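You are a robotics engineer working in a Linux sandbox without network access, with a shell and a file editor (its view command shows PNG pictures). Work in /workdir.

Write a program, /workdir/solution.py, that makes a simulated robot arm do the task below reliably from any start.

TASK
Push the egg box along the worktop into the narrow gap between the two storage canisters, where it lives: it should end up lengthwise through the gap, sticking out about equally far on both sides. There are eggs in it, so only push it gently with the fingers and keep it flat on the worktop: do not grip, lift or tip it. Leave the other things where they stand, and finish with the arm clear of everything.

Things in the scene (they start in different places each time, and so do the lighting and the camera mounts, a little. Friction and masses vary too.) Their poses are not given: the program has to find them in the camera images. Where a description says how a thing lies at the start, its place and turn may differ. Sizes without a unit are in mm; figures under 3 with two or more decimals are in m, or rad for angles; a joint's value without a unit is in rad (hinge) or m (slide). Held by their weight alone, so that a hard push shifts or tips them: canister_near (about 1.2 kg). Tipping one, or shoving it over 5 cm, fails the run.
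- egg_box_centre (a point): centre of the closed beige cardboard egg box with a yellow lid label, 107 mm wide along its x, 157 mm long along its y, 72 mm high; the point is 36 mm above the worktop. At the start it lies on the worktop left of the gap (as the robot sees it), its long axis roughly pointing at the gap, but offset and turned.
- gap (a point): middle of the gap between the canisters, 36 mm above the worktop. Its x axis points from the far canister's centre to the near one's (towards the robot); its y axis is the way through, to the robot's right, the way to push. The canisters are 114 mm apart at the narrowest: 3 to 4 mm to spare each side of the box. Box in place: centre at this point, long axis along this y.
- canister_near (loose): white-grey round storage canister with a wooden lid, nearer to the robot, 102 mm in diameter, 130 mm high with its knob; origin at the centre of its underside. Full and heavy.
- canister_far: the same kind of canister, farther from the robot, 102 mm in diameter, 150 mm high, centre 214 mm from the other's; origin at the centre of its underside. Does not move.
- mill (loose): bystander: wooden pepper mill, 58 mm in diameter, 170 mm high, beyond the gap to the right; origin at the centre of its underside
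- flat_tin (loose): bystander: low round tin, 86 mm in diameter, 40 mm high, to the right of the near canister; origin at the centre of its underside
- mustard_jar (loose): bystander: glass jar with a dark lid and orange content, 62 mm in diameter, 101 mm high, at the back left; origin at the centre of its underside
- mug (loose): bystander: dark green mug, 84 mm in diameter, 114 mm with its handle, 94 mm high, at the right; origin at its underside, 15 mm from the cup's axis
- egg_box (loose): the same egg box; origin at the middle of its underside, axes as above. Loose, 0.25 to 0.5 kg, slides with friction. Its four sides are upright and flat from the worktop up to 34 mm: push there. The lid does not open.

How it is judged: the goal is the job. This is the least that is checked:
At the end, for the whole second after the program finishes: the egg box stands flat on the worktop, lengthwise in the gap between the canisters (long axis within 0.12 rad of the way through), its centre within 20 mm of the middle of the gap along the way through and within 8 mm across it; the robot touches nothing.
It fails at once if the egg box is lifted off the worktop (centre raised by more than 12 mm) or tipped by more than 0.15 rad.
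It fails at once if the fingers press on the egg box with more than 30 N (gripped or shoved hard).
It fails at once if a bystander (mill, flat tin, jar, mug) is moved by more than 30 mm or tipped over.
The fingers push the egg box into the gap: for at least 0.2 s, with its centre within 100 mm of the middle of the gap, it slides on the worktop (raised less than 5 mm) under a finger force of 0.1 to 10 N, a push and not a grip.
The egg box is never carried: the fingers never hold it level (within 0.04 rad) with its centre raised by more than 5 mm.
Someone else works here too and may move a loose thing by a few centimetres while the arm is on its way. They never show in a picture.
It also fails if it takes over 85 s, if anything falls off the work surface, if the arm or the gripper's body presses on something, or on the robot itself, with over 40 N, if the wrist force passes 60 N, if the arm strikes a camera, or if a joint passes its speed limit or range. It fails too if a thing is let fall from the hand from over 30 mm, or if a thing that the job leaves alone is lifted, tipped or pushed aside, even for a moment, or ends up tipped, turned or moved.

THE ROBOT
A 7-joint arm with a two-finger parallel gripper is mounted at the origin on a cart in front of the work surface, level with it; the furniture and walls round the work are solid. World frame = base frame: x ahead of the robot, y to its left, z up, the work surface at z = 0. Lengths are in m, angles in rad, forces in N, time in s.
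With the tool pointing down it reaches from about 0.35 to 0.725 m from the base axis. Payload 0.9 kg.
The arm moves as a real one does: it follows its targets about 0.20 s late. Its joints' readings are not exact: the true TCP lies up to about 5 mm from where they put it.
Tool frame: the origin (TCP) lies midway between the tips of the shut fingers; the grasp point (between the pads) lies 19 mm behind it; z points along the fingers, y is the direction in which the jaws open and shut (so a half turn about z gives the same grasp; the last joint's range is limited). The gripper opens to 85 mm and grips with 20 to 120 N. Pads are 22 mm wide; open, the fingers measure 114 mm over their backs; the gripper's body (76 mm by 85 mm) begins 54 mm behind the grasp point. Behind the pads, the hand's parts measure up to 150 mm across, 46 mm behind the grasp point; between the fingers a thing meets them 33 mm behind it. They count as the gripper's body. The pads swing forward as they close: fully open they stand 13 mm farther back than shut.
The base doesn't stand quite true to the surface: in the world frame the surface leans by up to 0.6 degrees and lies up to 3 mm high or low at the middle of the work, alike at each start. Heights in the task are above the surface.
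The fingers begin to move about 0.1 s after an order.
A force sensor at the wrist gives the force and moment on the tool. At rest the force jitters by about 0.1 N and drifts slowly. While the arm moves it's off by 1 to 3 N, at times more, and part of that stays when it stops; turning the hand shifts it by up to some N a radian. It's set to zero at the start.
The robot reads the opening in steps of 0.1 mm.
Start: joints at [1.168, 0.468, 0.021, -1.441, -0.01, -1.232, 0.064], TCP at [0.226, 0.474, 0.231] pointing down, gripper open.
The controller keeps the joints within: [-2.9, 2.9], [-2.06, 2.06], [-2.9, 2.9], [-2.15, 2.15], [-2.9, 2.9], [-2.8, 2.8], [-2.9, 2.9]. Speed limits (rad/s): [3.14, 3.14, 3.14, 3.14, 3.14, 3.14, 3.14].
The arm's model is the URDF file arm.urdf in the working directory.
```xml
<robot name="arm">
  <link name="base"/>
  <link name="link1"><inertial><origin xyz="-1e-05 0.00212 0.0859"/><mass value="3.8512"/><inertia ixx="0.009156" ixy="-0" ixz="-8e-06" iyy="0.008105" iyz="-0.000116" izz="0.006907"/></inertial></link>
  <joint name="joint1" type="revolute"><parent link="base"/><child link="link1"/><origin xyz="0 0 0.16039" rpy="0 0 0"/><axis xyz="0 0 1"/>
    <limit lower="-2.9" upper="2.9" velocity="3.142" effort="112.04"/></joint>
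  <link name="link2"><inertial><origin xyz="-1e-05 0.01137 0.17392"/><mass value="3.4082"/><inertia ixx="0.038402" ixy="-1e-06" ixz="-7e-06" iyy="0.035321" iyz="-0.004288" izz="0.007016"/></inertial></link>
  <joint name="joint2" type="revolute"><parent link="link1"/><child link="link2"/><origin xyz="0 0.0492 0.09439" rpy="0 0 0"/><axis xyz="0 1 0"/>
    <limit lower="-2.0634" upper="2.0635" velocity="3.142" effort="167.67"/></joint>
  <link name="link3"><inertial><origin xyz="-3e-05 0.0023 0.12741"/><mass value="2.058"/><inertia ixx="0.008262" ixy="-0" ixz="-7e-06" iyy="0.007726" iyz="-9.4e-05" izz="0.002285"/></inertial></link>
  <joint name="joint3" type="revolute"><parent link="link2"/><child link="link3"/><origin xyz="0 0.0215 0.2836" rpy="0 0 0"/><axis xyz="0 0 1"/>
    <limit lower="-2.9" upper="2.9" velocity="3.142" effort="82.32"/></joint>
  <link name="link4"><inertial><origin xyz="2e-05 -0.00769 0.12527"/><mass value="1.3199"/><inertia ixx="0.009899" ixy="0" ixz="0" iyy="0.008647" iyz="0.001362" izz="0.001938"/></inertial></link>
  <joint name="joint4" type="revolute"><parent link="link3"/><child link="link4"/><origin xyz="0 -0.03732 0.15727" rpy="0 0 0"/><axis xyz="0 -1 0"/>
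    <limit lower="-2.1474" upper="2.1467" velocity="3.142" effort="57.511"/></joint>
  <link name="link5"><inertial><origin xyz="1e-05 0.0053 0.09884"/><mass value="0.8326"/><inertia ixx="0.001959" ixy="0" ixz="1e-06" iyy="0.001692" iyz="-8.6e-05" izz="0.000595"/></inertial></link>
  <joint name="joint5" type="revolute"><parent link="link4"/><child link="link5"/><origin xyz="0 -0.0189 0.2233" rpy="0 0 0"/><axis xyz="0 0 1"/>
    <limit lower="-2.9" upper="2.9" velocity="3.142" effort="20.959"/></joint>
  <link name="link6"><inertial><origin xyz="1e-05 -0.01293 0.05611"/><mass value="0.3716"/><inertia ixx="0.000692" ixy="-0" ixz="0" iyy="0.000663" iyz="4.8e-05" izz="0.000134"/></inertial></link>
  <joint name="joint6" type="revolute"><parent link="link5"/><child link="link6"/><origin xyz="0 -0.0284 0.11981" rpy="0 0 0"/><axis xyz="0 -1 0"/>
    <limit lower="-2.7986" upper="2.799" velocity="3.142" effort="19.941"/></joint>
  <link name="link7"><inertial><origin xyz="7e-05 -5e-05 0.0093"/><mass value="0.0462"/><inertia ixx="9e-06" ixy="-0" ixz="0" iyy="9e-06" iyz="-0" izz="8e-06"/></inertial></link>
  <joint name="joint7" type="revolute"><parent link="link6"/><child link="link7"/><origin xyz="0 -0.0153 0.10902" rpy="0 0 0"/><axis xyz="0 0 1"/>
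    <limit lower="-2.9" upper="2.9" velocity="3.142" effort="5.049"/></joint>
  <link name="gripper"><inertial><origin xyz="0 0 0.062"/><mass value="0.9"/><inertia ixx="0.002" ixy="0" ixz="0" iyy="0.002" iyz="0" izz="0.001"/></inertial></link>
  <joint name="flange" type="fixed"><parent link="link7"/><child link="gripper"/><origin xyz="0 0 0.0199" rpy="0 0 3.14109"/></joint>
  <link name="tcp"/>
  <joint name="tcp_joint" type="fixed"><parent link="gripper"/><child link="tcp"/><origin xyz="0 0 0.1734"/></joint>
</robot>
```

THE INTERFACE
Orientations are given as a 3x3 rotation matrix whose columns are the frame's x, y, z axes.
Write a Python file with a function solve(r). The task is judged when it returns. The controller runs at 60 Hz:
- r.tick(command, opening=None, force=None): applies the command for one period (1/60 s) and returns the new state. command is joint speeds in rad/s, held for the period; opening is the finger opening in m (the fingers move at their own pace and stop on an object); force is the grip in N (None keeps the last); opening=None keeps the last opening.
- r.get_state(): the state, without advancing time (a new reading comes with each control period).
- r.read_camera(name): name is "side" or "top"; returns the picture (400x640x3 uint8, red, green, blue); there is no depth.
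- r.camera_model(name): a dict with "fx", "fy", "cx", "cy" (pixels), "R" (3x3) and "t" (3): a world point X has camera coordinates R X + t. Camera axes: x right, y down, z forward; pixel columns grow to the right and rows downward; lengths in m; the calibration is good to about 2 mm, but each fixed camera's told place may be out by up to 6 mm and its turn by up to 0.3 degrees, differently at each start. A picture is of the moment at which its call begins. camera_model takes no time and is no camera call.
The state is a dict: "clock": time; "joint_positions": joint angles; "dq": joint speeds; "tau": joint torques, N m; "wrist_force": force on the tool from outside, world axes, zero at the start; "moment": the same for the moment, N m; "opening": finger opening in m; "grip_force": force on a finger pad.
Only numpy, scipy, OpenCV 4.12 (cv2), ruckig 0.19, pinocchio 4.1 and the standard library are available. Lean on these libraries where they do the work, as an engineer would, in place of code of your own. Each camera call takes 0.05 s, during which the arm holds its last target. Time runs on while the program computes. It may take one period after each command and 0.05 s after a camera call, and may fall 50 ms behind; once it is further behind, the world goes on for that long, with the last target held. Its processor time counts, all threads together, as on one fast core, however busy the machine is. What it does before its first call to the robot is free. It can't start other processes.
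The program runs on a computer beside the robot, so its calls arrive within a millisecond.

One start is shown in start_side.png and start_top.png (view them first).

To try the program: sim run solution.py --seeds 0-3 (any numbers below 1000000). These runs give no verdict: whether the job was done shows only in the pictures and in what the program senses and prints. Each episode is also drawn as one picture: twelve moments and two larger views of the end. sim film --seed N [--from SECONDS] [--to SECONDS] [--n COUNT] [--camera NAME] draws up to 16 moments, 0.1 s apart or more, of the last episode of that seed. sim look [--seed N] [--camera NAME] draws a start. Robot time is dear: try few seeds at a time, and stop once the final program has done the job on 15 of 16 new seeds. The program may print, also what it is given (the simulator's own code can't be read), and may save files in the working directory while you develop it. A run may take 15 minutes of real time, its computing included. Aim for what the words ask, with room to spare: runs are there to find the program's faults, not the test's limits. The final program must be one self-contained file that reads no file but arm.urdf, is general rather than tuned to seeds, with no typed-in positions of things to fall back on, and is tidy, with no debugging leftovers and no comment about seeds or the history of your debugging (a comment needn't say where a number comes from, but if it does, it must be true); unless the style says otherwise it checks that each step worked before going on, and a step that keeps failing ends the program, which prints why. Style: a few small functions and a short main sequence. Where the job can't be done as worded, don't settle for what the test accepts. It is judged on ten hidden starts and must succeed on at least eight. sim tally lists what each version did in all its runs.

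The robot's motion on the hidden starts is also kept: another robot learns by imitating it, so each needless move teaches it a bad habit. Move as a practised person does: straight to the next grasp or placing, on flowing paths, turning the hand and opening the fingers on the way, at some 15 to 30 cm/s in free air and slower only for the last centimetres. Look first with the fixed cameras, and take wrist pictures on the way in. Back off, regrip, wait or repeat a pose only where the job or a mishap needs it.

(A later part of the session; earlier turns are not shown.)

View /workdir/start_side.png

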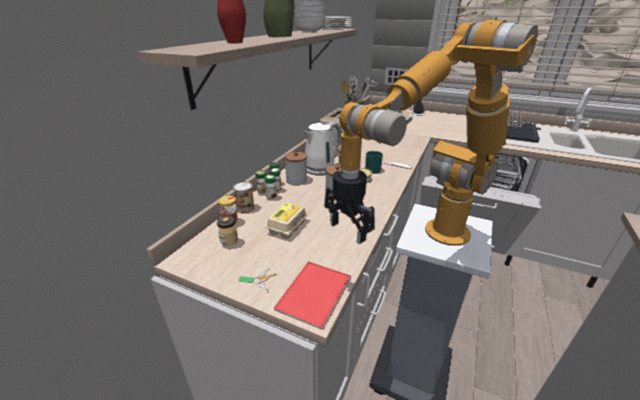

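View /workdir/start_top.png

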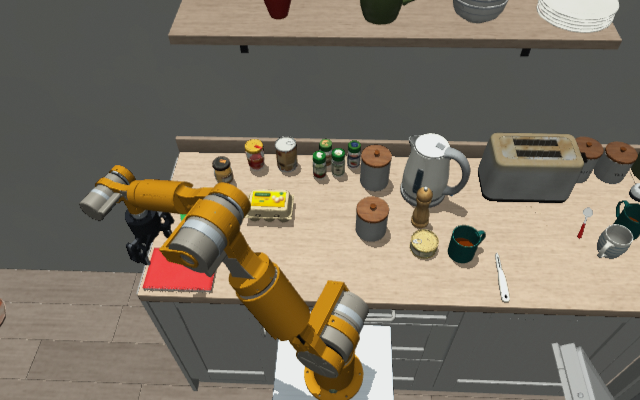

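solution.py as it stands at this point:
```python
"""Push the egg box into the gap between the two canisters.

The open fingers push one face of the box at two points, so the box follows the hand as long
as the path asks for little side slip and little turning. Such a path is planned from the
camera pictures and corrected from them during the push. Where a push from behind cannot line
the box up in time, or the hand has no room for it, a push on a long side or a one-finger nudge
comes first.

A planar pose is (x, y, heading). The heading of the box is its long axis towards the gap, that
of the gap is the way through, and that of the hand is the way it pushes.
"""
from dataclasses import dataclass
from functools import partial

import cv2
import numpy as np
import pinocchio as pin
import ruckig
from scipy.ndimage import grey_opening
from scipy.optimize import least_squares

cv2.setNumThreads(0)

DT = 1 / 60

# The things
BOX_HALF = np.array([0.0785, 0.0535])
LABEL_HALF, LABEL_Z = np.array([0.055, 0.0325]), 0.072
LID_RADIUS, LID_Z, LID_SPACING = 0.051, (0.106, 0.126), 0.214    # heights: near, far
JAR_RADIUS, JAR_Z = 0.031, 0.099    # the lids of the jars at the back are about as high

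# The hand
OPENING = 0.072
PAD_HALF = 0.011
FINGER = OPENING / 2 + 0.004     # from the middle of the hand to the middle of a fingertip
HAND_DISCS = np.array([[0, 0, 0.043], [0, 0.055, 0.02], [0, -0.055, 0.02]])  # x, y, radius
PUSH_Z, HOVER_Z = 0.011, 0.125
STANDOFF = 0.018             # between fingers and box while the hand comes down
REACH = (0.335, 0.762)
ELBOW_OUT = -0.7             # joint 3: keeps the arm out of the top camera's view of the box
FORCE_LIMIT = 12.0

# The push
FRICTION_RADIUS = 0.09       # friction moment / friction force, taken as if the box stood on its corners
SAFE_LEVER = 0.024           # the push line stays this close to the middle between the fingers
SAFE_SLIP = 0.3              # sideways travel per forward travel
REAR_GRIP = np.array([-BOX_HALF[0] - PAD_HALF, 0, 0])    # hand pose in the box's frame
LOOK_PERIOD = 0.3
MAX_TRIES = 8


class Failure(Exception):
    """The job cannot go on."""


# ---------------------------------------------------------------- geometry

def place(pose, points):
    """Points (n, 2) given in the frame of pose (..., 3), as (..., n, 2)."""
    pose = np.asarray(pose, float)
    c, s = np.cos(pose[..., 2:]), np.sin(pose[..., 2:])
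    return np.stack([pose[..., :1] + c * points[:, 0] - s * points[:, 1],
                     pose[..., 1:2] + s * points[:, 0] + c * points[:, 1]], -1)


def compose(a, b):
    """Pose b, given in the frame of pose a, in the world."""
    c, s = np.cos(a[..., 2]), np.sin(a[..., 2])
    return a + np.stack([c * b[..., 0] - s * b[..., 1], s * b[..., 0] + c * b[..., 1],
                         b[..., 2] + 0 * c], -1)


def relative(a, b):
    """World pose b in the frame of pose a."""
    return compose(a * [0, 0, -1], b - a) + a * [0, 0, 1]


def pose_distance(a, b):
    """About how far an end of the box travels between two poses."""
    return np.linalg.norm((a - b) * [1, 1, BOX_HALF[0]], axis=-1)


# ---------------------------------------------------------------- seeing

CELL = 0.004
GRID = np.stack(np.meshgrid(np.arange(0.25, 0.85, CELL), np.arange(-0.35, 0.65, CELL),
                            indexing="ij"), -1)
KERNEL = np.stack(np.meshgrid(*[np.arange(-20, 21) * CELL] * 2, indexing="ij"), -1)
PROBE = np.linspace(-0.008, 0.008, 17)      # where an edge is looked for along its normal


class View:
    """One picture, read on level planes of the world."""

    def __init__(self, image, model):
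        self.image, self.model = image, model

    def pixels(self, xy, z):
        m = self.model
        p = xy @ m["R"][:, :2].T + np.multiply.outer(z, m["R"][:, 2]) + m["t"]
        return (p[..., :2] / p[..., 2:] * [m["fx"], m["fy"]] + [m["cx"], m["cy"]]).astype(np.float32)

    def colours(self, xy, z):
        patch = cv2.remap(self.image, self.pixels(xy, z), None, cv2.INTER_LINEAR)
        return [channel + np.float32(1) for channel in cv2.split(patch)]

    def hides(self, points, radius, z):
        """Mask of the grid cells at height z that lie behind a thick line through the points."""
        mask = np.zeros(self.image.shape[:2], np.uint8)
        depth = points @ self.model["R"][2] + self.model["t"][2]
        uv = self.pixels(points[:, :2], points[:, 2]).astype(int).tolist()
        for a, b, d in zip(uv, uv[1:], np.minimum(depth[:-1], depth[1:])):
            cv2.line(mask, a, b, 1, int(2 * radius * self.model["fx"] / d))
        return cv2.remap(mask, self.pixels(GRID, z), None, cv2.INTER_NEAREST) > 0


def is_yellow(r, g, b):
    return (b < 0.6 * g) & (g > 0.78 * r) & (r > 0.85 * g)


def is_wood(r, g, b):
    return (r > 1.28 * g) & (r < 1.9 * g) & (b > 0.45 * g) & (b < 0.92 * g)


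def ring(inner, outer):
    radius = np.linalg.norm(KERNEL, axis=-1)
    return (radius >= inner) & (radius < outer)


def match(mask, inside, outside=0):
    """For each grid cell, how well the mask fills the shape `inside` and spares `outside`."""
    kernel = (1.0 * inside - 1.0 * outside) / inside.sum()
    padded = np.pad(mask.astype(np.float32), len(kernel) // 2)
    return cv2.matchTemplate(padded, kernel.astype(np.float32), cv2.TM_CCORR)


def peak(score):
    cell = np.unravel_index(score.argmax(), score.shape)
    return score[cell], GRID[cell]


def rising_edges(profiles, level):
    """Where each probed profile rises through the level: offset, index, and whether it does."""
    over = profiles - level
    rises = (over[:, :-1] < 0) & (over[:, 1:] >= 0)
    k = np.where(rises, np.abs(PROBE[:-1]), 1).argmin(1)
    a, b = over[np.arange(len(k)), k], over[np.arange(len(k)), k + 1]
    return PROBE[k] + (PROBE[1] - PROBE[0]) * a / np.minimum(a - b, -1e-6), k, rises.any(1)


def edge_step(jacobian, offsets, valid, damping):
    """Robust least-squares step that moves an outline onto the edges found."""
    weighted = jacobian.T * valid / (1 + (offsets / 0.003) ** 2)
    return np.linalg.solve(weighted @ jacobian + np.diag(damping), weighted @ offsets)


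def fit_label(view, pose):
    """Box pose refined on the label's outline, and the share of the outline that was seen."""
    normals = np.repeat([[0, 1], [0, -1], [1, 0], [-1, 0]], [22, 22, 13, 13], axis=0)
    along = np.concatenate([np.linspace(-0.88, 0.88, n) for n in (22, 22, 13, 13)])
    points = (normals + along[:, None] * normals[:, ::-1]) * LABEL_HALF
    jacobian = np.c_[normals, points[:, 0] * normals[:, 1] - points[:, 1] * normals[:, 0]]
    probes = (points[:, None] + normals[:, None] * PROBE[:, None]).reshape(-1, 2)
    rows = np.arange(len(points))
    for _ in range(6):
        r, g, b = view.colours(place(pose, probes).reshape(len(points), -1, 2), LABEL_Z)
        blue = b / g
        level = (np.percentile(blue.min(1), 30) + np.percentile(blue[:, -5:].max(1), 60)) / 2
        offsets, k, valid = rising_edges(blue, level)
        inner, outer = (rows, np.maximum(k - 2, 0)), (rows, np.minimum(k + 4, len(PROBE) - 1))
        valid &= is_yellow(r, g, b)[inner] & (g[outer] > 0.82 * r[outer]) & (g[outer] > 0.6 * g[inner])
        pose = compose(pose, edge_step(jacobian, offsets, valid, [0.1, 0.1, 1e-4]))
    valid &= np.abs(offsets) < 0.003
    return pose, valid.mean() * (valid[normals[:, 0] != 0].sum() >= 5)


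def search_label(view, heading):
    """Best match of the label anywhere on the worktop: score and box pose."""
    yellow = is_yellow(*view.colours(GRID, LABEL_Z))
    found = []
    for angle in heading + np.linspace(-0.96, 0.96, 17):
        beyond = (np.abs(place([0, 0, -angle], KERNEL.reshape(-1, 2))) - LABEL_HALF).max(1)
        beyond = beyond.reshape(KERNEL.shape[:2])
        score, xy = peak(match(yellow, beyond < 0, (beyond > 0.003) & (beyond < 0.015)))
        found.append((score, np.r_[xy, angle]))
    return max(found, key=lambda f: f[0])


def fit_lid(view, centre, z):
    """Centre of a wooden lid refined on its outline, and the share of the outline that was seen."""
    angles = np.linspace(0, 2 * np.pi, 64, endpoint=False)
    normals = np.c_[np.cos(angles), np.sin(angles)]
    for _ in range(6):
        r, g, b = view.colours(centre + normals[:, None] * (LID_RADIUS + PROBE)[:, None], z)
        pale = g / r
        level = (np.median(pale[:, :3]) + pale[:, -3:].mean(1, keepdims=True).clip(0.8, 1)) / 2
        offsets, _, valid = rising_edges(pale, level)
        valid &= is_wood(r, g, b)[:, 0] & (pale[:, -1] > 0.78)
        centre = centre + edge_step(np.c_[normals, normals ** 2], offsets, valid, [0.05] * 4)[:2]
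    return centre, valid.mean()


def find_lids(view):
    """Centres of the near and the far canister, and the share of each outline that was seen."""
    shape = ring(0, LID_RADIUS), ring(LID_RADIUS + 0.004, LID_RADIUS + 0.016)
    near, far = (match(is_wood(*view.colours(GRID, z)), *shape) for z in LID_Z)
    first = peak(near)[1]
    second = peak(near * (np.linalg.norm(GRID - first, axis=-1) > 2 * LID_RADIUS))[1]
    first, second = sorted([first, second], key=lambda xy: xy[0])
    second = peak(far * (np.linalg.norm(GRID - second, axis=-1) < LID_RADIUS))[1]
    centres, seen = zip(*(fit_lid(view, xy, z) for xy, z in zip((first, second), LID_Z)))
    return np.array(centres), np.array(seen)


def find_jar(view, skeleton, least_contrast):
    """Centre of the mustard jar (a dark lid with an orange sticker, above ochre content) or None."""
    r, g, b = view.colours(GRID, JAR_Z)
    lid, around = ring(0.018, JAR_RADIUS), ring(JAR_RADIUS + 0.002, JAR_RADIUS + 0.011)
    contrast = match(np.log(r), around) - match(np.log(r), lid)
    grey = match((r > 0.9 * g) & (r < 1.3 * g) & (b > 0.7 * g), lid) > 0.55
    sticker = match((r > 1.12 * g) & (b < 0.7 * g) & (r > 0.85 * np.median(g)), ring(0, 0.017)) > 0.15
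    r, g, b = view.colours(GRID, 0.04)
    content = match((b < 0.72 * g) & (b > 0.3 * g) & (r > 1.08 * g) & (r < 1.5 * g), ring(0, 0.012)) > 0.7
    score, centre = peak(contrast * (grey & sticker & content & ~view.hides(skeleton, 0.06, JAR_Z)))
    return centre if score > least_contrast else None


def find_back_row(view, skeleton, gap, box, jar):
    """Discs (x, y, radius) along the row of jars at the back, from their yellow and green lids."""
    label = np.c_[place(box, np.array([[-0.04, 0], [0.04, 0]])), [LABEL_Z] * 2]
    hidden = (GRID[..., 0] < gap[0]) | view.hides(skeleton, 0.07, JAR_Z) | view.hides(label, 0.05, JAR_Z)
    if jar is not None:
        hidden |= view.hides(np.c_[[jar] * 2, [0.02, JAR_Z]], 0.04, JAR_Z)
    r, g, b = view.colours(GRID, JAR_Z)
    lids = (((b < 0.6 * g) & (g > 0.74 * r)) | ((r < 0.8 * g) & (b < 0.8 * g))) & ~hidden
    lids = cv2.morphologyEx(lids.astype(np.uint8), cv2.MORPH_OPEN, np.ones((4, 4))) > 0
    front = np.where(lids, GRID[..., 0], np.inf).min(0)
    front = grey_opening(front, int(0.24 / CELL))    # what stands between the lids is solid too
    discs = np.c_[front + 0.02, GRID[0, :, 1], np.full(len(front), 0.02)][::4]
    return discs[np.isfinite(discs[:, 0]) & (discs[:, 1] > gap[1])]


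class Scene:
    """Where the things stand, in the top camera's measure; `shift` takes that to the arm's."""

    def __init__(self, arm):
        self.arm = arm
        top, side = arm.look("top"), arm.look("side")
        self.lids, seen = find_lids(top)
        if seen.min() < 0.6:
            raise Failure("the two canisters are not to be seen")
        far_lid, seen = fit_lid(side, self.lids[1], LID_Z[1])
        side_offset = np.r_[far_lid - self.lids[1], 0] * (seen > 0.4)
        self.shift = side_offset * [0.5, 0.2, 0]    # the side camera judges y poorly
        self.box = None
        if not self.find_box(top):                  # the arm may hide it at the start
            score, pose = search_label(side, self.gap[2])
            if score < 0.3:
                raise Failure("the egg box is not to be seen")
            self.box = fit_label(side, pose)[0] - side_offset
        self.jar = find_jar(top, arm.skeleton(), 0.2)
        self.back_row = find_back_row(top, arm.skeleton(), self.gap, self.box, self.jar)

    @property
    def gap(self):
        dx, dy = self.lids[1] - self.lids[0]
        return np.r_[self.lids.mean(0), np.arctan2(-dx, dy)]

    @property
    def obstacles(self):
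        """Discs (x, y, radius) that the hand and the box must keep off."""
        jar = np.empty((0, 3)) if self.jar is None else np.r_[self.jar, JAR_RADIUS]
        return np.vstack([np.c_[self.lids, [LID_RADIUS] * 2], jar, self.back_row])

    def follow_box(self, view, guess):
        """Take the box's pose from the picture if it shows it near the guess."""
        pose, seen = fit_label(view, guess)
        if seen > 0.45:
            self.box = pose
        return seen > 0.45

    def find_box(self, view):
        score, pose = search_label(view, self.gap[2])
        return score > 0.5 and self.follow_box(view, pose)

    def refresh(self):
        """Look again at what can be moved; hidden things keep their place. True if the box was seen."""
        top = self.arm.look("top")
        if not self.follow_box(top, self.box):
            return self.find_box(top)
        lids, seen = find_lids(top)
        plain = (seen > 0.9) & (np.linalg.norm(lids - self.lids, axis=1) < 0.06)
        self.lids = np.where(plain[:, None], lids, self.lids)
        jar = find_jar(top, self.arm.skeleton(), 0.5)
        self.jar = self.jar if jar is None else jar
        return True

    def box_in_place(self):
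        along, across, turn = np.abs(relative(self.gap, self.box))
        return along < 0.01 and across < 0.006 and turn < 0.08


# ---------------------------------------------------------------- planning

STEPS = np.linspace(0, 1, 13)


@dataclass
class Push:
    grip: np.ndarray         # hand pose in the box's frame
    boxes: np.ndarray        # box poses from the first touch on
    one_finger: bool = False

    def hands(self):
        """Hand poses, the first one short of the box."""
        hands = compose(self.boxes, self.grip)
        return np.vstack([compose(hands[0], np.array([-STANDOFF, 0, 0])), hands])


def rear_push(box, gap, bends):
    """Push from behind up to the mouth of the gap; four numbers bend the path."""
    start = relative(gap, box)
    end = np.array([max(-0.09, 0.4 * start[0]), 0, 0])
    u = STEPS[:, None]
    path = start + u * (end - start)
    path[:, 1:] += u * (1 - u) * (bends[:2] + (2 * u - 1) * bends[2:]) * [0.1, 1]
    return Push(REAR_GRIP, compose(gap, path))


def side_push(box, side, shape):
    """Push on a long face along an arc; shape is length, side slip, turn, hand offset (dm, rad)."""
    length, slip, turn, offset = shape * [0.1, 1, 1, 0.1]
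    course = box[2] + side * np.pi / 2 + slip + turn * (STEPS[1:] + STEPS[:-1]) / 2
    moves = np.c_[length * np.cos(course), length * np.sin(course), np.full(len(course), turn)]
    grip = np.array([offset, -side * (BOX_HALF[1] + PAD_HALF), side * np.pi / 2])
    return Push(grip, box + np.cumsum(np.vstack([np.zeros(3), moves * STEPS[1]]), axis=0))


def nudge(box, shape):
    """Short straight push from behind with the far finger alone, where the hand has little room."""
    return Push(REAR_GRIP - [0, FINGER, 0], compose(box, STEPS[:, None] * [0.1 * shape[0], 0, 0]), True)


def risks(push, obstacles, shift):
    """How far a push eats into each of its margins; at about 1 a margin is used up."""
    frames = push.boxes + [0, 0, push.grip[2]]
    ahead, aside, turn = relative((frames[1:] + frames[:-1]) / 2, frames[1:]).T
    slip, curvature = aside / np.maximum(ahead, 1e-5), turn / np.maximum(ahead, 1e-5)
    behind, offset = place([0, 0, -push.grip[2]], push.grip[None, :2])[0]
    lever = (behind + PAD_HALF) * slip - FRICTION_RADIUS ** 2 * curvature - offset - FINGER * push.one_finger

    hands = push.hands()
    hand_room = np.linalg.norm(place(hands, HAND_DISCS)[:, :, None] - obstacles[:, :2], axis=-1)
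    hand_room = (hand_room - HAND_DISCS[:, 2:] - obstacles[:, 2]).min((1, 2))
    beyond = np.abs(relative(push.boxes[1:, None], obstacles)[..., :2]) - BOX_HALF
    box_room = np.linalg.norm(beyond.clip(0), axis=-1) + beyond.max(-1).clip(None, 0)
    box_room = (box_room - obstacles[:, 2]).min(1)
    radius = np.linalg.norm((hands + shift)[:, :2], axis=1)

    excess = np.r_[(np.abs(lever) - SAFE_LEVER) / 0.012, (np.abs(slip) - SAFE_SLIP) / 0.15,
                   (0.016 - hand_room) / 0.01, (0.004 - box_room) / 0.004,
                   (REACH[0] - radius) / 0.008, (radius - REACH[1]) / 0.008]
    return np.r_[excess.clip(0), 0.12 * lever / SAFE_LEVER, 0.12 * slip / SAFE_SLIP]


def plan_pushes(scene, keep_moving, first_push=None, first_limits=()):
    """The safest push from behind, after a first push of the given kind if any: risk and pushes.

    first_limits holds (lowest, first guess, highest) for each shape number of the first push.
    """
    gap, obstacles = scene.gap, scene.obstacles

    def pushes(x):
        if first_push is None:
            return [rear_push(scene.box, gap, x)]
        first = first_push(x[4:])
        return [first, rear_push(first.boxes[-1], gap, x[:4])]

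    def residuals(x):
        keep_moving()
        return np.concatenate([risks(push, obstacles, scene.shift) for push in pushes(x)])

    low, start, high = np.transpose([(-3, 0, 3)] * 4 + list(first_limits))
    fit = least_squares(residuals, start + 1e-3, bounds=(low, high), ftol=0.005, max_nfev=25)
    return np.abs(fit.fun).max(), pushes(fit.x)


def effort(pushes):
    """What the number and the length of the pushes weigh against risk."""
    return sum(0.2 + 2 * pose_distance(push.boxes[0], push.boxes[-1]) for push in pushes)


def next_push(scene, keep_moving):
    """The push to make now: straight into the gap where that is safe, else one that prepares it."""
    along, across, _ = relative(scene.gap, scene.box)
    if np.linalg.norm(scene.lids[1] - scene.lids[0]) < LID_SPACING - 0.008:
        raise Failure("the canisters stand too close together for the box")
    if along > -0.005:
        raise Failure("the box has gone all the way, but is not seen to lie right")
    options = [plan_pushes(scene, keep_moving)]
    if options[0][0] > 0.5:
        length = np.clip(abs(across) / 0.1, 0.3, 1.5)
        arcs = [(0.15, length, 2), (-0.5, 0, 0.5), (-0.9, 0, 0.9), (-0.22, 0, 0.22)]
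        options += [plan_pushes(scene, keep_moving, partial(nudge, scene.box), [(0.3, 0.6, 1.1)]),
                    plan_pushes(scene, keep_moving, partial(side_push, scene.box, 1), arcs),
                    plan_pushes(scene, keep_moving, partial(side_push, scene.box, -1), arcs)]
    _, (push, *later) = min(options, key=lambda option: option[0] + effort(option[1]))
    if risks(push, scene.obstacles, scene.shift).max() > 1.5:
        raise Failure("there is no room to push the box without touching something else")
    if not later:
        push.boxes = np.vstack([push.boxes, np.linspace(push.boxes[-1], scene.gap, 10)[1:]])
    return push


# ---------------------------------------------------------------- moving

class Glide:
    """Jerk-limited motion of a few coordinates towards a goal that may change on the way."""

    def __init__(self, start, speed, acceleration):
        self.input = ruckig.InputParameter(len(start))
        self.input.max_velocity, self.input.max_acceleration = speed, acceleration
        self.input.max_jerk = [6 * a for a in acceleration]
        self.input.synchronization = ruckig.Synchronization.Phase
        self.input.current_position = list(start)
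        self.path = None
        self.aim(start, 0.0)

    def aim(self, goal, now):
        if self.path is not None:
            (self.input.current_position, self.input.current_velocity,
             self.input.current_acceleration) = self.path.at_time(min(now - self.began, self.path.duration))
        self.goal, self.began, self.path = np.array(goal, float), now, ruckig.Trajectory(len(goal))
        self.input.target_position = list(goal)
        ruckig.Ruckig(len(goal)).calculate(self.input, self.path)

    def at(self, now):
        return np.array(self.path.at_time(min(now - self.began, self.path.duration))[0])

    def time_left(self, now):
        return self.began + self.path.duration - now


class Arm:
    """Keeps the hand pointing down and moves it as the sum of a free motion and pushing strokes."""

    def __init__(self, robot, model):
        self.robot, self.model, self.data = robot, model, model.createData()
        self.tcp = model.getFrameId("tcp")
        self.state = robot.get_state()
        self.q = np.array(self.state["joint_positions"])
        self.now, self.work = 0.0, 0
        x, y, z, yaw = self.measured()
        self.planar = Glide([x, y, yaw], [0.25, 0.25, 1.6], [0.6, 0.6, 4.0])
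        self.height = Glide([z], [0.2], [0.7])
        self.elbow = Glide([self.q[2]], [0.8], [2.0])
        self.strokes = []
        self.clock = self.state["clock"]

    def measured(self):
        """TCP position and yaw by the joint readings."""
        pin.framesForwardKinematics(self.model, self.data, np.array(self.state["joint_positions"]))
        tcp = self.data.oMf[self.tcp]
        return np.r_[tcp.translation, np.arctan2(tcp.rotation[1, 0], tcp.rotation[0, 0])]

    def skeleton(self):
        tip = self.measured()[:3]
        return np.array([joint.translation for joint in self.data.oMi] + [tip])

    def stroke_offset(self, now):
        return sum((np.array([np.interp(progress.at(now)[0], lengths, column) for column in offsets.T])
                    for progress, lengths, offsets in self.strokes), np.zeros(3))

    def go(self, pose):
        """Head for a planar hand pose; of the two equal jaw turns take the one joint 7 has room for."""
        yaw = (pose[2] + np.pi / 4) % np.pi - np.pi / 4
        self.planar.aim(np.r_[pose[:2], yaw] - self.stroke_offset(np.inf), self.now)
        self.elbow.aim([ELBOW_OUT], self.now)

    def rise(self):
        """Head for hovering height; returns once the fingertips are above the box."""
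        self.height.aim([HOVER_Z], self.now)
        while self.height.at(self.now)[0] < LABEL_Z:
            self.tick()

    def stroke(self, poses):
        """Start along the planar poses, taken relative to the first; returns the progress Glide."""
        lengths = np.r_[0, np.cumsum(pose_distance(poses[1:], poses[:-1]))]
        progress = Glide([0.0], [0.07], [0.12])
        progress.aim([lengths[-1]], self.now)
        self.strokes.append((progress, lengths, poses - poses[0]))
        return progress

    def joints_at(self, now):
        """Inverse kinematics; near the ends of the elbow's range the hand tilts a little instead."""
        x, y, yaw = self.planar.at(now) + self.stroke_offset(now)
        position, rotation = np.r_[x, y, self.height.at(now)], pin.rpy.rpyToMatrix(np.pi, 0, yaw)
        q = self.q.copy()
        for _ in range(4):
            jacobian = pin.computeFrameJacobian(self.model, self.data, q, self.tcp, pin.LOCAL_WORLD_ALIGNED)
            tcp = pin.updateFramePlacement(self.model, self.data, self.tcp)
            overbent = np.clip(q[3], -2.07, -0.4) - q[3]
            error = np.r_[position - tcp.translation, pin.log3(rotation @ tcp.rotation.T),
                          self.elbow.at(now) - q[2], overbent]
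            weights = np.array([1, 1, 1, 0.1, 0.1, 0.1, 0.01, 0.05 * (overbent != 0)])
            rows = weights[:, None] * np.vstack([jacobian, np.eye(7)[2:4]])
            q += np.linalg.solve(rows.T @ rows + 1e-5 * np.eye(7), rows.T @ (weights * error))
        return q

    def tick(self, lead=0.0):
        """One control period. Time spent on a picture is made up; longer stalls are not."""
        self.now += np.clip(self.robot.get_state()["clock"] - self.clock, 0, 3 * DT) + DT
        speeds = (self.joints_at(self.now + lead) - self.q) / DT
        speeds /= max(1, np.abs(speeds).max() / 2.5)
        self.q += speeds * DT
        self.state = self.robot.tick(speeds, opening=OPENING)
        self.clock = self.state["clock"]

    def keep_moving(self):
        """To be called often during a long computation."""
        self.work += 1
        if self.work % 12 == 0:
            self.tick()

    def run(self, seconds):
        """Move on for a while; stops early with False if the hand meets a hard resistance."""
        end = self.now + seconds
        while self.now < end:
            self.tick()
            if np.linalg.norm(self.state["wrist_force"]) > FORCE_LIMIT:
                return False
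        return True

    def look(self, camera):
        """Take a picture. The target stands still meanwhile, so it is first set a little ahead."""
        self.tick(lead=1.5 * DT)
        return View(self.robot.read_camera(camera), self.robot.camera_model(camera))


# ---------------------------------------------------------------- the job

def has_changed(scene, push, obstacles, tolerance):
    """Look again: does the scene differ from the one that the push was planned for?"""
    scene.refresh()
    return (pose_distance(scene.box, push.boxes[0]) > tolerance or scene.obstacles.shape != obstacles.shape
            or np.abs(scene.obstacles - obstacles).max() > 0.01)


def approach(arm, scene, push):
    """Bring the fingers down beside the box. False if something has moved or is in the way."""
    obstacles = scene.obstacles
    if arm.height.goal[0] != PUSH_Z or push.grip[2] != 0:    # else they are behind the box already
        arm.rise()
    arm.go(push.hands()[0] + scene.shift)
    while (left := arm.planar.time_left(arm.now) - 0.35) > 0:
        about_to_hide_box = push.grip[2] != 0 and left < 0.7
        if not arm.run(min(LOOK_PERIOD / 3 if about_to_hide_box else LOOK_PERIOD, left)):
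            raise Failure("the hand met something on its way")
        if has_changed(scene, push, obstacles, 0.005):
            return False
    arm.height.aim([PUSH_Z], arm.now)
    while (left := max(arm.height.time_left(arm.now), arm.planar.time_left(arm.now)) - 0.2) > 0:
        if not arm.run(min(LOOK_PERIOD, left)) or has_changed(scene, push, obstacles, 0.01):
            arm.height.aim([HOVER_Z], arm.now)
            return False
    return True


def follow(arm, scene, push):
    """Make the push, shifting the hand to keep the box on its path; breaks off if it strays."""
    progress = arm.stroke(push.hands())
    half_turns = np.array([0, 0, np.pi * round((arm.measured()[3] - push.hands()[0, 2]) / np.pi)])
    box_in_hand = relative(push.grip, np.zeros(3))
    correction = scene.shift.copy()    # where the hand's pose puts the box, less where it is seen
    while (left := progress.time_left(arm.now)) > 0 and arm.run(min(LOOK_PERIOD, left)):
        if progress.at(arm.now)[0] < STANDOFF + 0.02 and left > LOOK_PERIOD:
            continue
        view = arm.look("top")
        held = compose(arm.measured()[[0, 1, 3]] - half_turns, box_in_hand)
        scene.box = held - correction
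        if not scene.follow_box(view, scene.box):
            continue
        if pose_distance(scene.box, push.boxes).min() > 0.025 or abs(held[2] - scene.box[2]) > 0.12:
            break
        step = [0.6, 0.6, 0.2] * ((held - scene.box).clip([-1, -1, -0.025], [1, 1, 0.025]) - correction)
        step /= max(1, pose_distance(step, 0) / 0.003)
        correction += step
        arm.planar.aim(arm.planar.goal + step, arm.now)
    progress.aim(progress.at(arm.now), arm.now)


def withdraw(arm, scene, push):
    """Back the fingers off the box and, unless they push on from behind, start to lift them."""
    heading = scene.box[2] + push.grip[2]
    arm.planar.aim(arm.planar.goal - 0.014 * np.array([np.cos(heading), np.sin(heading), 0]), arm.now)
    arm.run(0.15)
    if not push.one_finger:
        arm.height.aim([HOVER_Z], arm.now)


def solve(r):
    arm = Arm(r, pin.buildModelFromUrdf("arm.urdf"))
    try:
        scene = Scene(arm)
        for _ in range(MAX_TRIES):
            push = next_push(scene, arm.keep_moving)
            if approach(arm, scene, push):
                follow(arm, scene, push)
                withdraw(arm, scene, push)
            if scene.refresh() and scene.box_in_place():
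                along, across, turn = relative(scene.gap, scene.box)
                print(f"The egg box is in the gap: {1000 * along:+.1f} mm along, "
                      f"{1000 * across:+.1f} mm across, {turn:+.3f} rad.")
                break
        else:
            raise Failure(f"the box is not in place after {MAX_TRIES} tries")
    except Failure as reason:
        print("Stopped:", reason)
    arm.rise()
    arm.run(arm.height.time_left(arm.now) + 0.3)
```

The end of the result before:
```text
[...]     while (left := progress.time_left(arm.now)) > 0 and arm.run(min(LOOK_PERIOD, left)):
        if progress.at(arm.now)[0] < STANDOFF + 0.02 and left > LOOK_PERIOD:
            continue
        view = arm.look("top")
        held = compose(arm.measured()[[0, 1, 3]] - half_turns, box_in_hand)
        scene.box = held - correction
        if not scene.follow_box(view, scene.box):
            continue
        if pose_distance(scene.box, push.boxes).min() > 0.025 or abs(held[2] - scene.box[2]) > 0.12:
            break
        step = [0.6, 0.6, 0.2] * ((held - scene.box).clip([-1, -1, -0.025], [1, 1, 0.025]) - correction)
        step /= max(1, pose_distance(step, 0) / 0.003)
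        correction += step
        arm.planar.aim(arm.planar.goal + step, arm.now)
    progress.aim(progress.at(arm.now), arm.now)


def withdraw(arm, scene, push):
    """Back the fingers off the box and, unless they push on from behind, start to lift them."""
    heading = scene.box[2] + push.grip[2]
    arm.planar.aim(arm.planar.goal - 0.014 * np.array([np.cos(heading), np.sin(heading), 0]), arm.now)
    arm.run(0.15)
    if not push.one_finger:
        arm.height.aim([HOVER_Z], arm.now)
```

```bash
cd /workdir; python - <<'E'
s=open('solution.py').read()
def rep(a,b):
    global s
    assert a in s,a
    s=s.replace(a,b)
rep("    box_in_hand = relative(push.grip, np.zeros(3))\n","    box_in_hand = relative(push.grip, np.zeros(3))\n    path = np.linspace(push.boxes[:-1], push.boxes[1:], 10)\n")
rep("pose_distance(scene.box, push.boxes).min() > 0.025","pose_distance(scene.box, path).min() > 0.015")
rep("    progress.aim(progress.at(arm.now), arm.now)\n","    progress.stop(arm.now)\n")
rep("""    def at(self, now):""","""    def stop(self, now):
        self.aim(self.at(now), now)

    def at(self, now):""")
rep("""            raise Failure("the hand met""","""            arm.planar.stop(arm.now)
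            raise Failure("the hand met""")
open('solution.py','w').write(s)
E
cat > fz.py <<'E'
import numpy as np, solution as S
rng=np.random.default_rng(0);bad=0;N=0
for k in range(3000):
    g=S.Glide([.22,.47,1.12],[0.25, 0.25, 1.6], [0.6, 0.6, 4.0]);h=S.Glide([.23],[.2],[.7]);t=0
    for i in range(30):
        t+=rng.choice([5,9,18,20,40])/60;N+=1
        try:
            g.aim(g.goal+rng.normal(0,1,3)*rng.choice([.1,.01,.001,1e-4,1e-5])*[1,1,rng.choice([0,1,5])],t);h.aim([rng.choice([.011,.125])],t)
            assert g.path.duration<8 and np.allclose(g.at(np.inf),g.goal)
        except Exception as e: bad+=1;print(str(e)[:200]);break
print(bad,N)
E
python fz.py | tail -5; sim run solution.py --seeds 100-107
```

```text
0 90000
seed 100: ran (11.2 s)
  peaks (forces smoothed over 0.04 s; joint_speed as a share of its limit): {'wrist_N': 2.78, 'joint_speed': 0.6}
  printed:
    The egg box is in the gap: -0.0 mm along, -0.2 mm across, +0.013 rad.
seed 101: ran (10.87 s)
  peaks (forces smoothed over 0.04 s; joint_speed as a share of its limit): {'wrist_N': 2.6, 'joint_speed': 0.37}
  printed:
    The egg box is in the gap: -0.7 mm along, -0.1 mm across, +0.007 rad.
seed 102: ran (11.15 s)
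  peaks (forces smoothed over 0.04 s; joint_speed as a share of its limit): {'wrist_N': 1.32, 'joint_speed': 0.4}; upsets: ['egg_box was moved 26 mm at 1.7 s']
  printed:
    The egg box is in the gap: -0.7 mm along, -0.2 mm across, +0.005 rad.
seed 103: ran (11.32 s)
  peaks (forces smoothed over 0.04 s; joint_speed as a share of its limit): {'wrist_N': 1.36, 'joint_speed': 0.64}; upsets: ['egg_box was moved 18 mm at 1.1 s']
  printed:
    The egg box is in the gap: -0.6 mm along, +0.1 mm across, +0.011 rad.
seed 104: ran (13.39 s, 0.14 s of it while the program computed)
  peaks (forces smoothed over 0.04 s; joint_speed as a share of its limit): {'wrist_N': 1.59, 'joint_speed': 0.36}
  printed:
    The egg box is in the gap: -0.7 mm along, -0.1 mm across, +0.012 rad.
seed 105: ran (11.62 s)
  peaks (forces smoothed over 0.04 s; joint_speed as a share of its limit): {'wrist_N': 1.04, 'joint_speed': 0.41}; upsets: ['egg_box was moved 29 mm at 1.6 s']
  printed:
    The egg box is in the gap: -0.4 mm along, -0.0 mm across, +0.014 rad.
seed 106: ran (12.72 s, 0.07 s of it while the program computed)
  peaks (forces smoothed over 0.04 s; joint_speed as a share of its limit): {'wrist_N': 1.02, 'joint_speed': 0.36}
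  printed:
    The egg box is in the gap: -1.2 mm along, +0.6 mm across, +0.010 rad.
seed 107: ran (9.48 s)
  peaks (forces smoothed over 0.04 s; joint_speed as a share of its limit): {'wrist_N': 2.8, 'joint_speed': 0.52}
  printed:
    The egg box is in the gap: -0.8 mm along, +0.5 mm across, +0.007 rad.
seed 100 drawn, picture: /workdir/pics/film_65_100.png
seed 101 drawn, picture: /workdir/pics/film_65_101.png
seed 102 drawn, picture: /workdir/pics/film_65_102.png
seed 103 drawn, picture: /workdir/pics/film_65_103.png
seed 104 drawn, picture: /workdir/pics/film_65_104.png
seed 105 drawn, picture: /workdir/pics/film_65_105.png
seed 106 drawn, picture: /workdir/pics/film_65_106.png
seed 107 drawn, picture: /workdir/pics/film_65_107.png
8 run
```

```bash
cd /workdir; sim run solution.py --seeds 108-115 | grep -v drawn; python - <<'E'
import cv2,glob,numpy as np
T=[]
for s in range(100,116):
    f=sorted(glob.glob(f'pics/film_*_{s}.png'))[-1];im=cv2.imread(f)
    a=cv2.resize(im[800:990,170:480],None,fx=1.55,fy=1.55,interpolation=cv2.INTER_CUBIC);cv2.putText(a,str(s),(5,20),0,.7,(255,255,255),2);T.append(a)
cv2.imwrite('z.png',np.vstack([np.hstack(T[i:i+4]) for i in range(0,16,4)]))
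E
sim tally
```

View /workdir/z.png

```text
seed 108: ran (15.68 s, 0.1 s of it while the program computed)
  peaks (forces smoothed over 0.04 s; joint_speed as a share of its limit): {'wrist_N': 1.51, 'joint_speed': 0.45}; upsets: ['egg_box was moved 27 mm at 1.8 s']
  printed:
    The egg box is in the gap: -0.3 mm along, -0.7 mm across, +0.005 rad.
seed 109: ran (11.92 s, 0.07 s of it while the program computed)
  peaks (forces smoothed over 0.04 s; joint_speed as a share of its limit): {'wrist_N': 1.65, 'joint_speed': 0.5}
  printed:
    The egg box is in the gap: -0.3 mm along, -0.8 mm across, +0.004 rad.
seed 110: ran (11.14 s, 0.06 s of it while the program computed)
  peaks (forces smoothed over 0.04 s; joint_speed as a share of its limit): {'wrist_N': 1.23, 'joint_speed': 0.37}
  printed:
    The egg box is in the gap: -0.4 mm along, -0.7 mm across, +0.011 rad.
seed 111: ran (15.73 s, 0.1 s of it while the program computed)
  peaks (forces smoothed over 0.04 s; joint_speed as a share of its limit): {'wrist_N': 3.29, 'joint_speed': 0.44}
  printed:
    The egg box is in the gap: -1.2 mm along, -0.3 mm across, +0.004 rad.
seed 112: ran (9.58 s)
  peaks (forces smoothed over 0.04 s; joint_speed as a share of its limit): {'wrist_N': 1.15, 'joint_speed': 0.37}
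  printed:
    The egg box is in the gap: -0.2 mm along, -0.3 mm across, +0.006 rad.
seed 113: ran (2.93 s)
  peaks (forces smoothed over 0.04 s; joint_speed as a share of its limit): {'wrist_N': 0.79, 'joint_speed': 0.15}
  printed:
    Stopped: there is no room to push the box without touching something else
seed 114: ran (11.43 s)
  peaks (forces smoothed over 0.04 s; joint_speed as a share of its limit): {'wrist_N': 1.15, 'joint_speed': 0.46}
  printed:
    The egg box is in the gap: -0.5 mm along, -0.2 mm across, -0.000 rad.
seed 115: ran (10.62 s)
  peaks (forces smoothed over 0.04 s; joint_speed as a share of its limit): {'wrist_N': 2.11, 'joint_speed': 0.38}
  printed:
    The egg box is in the gap: -0.5 mm along, +0.4 mm across, +0.009 rad.
8 run
version 1, grab.py: 40 runs, on seeds 0-39; peak wrist force 0 N, highest fall 0 mm, largest shift of a thing to be left alone 0 mm
version 2, dbg.py: 3 runs, on seeds 0-2; peak wrist force 43 N, highest fall 0 mm, largest shift of a thing to be left alone 0 mm
version 3, dbg.py: 6 runs, on seeds 2-7; peak wrist force 2 N, highest fall 0 mm, largest shift of a thing to be left alone 0 mm
version 4, cal.py: 2 runs, on seeds 0,4; peak wrist force 4 N, highest fall 0 mm, largest shift of a thing to be left alone 0 mm
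version 5, dbg.py: 6 runs, on seeds 8-13; peak wrist force 3 N, highest fall 0 mm, largest shift of a thing to be left alone 0 mm
version 6, solution.py as it stands: 16 runs, on seeds 100-115; peak wrist force 3 N, highest fall 0 mm, largest shift of a thing to be left alone 33 mm
```

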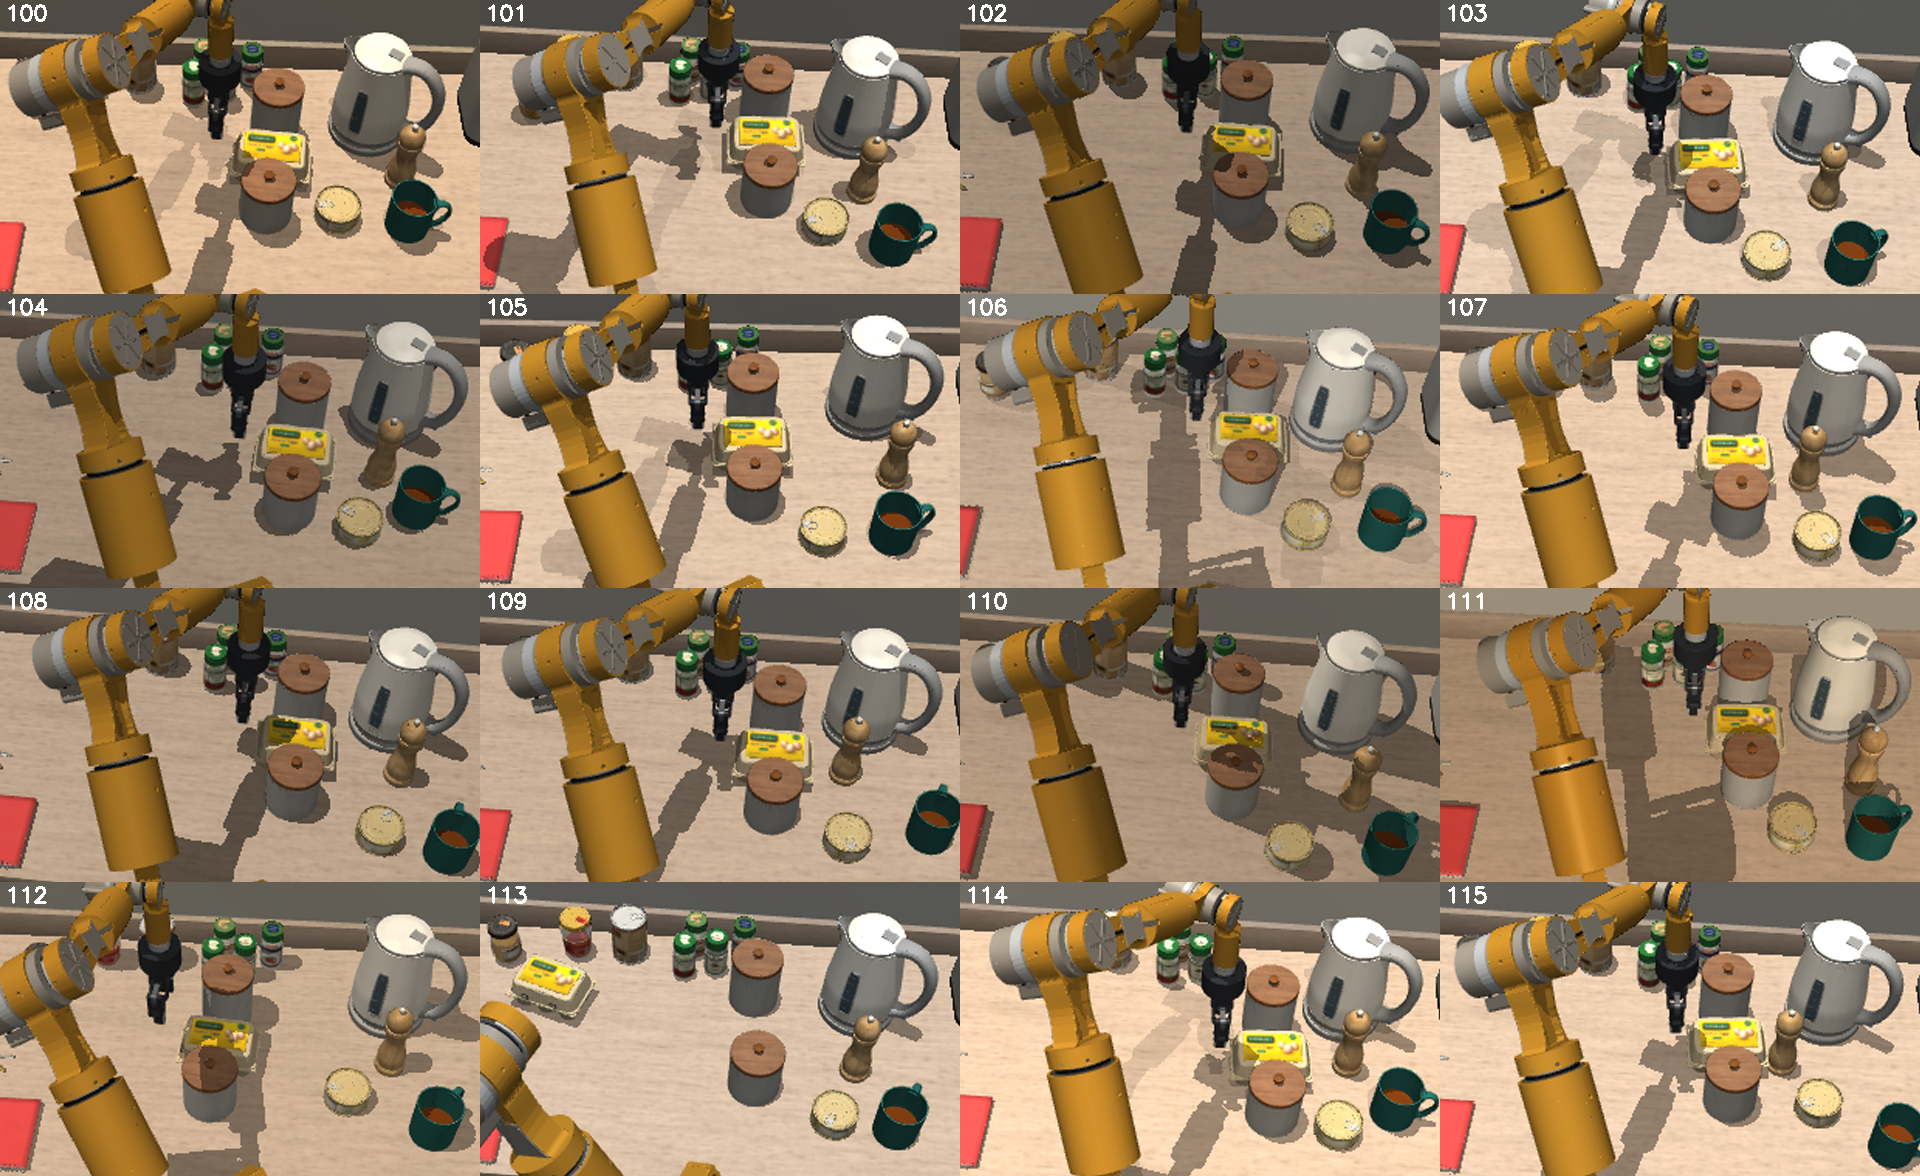

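```bash
cd /workdir; sim look --seed 115 --camera top; sim film --seed 115 --camera top --n 2; python - <<'E'
import cv2,glob,numpy as np
T=[]
for s in range(100,116):
    f=sorted(glob.glob(f'pics/film_65_{s}.png')+glob.glob(f'pics/film_7?_{s}.png'))[0];im=cv2.imread(f)
    a=im[70:170,60:220];b=im[450+70:450+170,960:1120]
    a=cv2.resize(np.hstack([a,b]),None,fx=2,fy=2,interpolation=cv2.INTER_CUBIC);cv2.putText(a,str(s),(5,20),0,.7,(255,255,255),2);T.append(a)
T+=[T[0]*0]*2
cv2.imwrite('z.png',np.vstack([np.hstack(T[i:i+3]) for i in range(0,18,3)]))
E
ls pics | tail -30
```

View /workdir/z.png

```text
picture: /workdir/pics/look_1.png
picture: /workdir/pics/part_0_115.png
film_49_4.png
film_49_5.png
film_49_6.png
film_49_7.png
film_51_0.png
film_51_4.png
film_57_10.png
film_57_11.png
film_57_12.png
film_57_13.png
film_57_8.png
film_57_9.png
film_65_100.png
film_65_101.png
film_65_102.png
film_65_103.png
film_65_104.png
film_65_105.png
film_65_106.png
film_65_107.png
film_73_108.png
film_73_109.png
film_73_110.png
film_73_111.png
film_73_112.png
film_73_113.png
film_73_114.png
film_73_115.png
look_1.png
part_0_115.png
```

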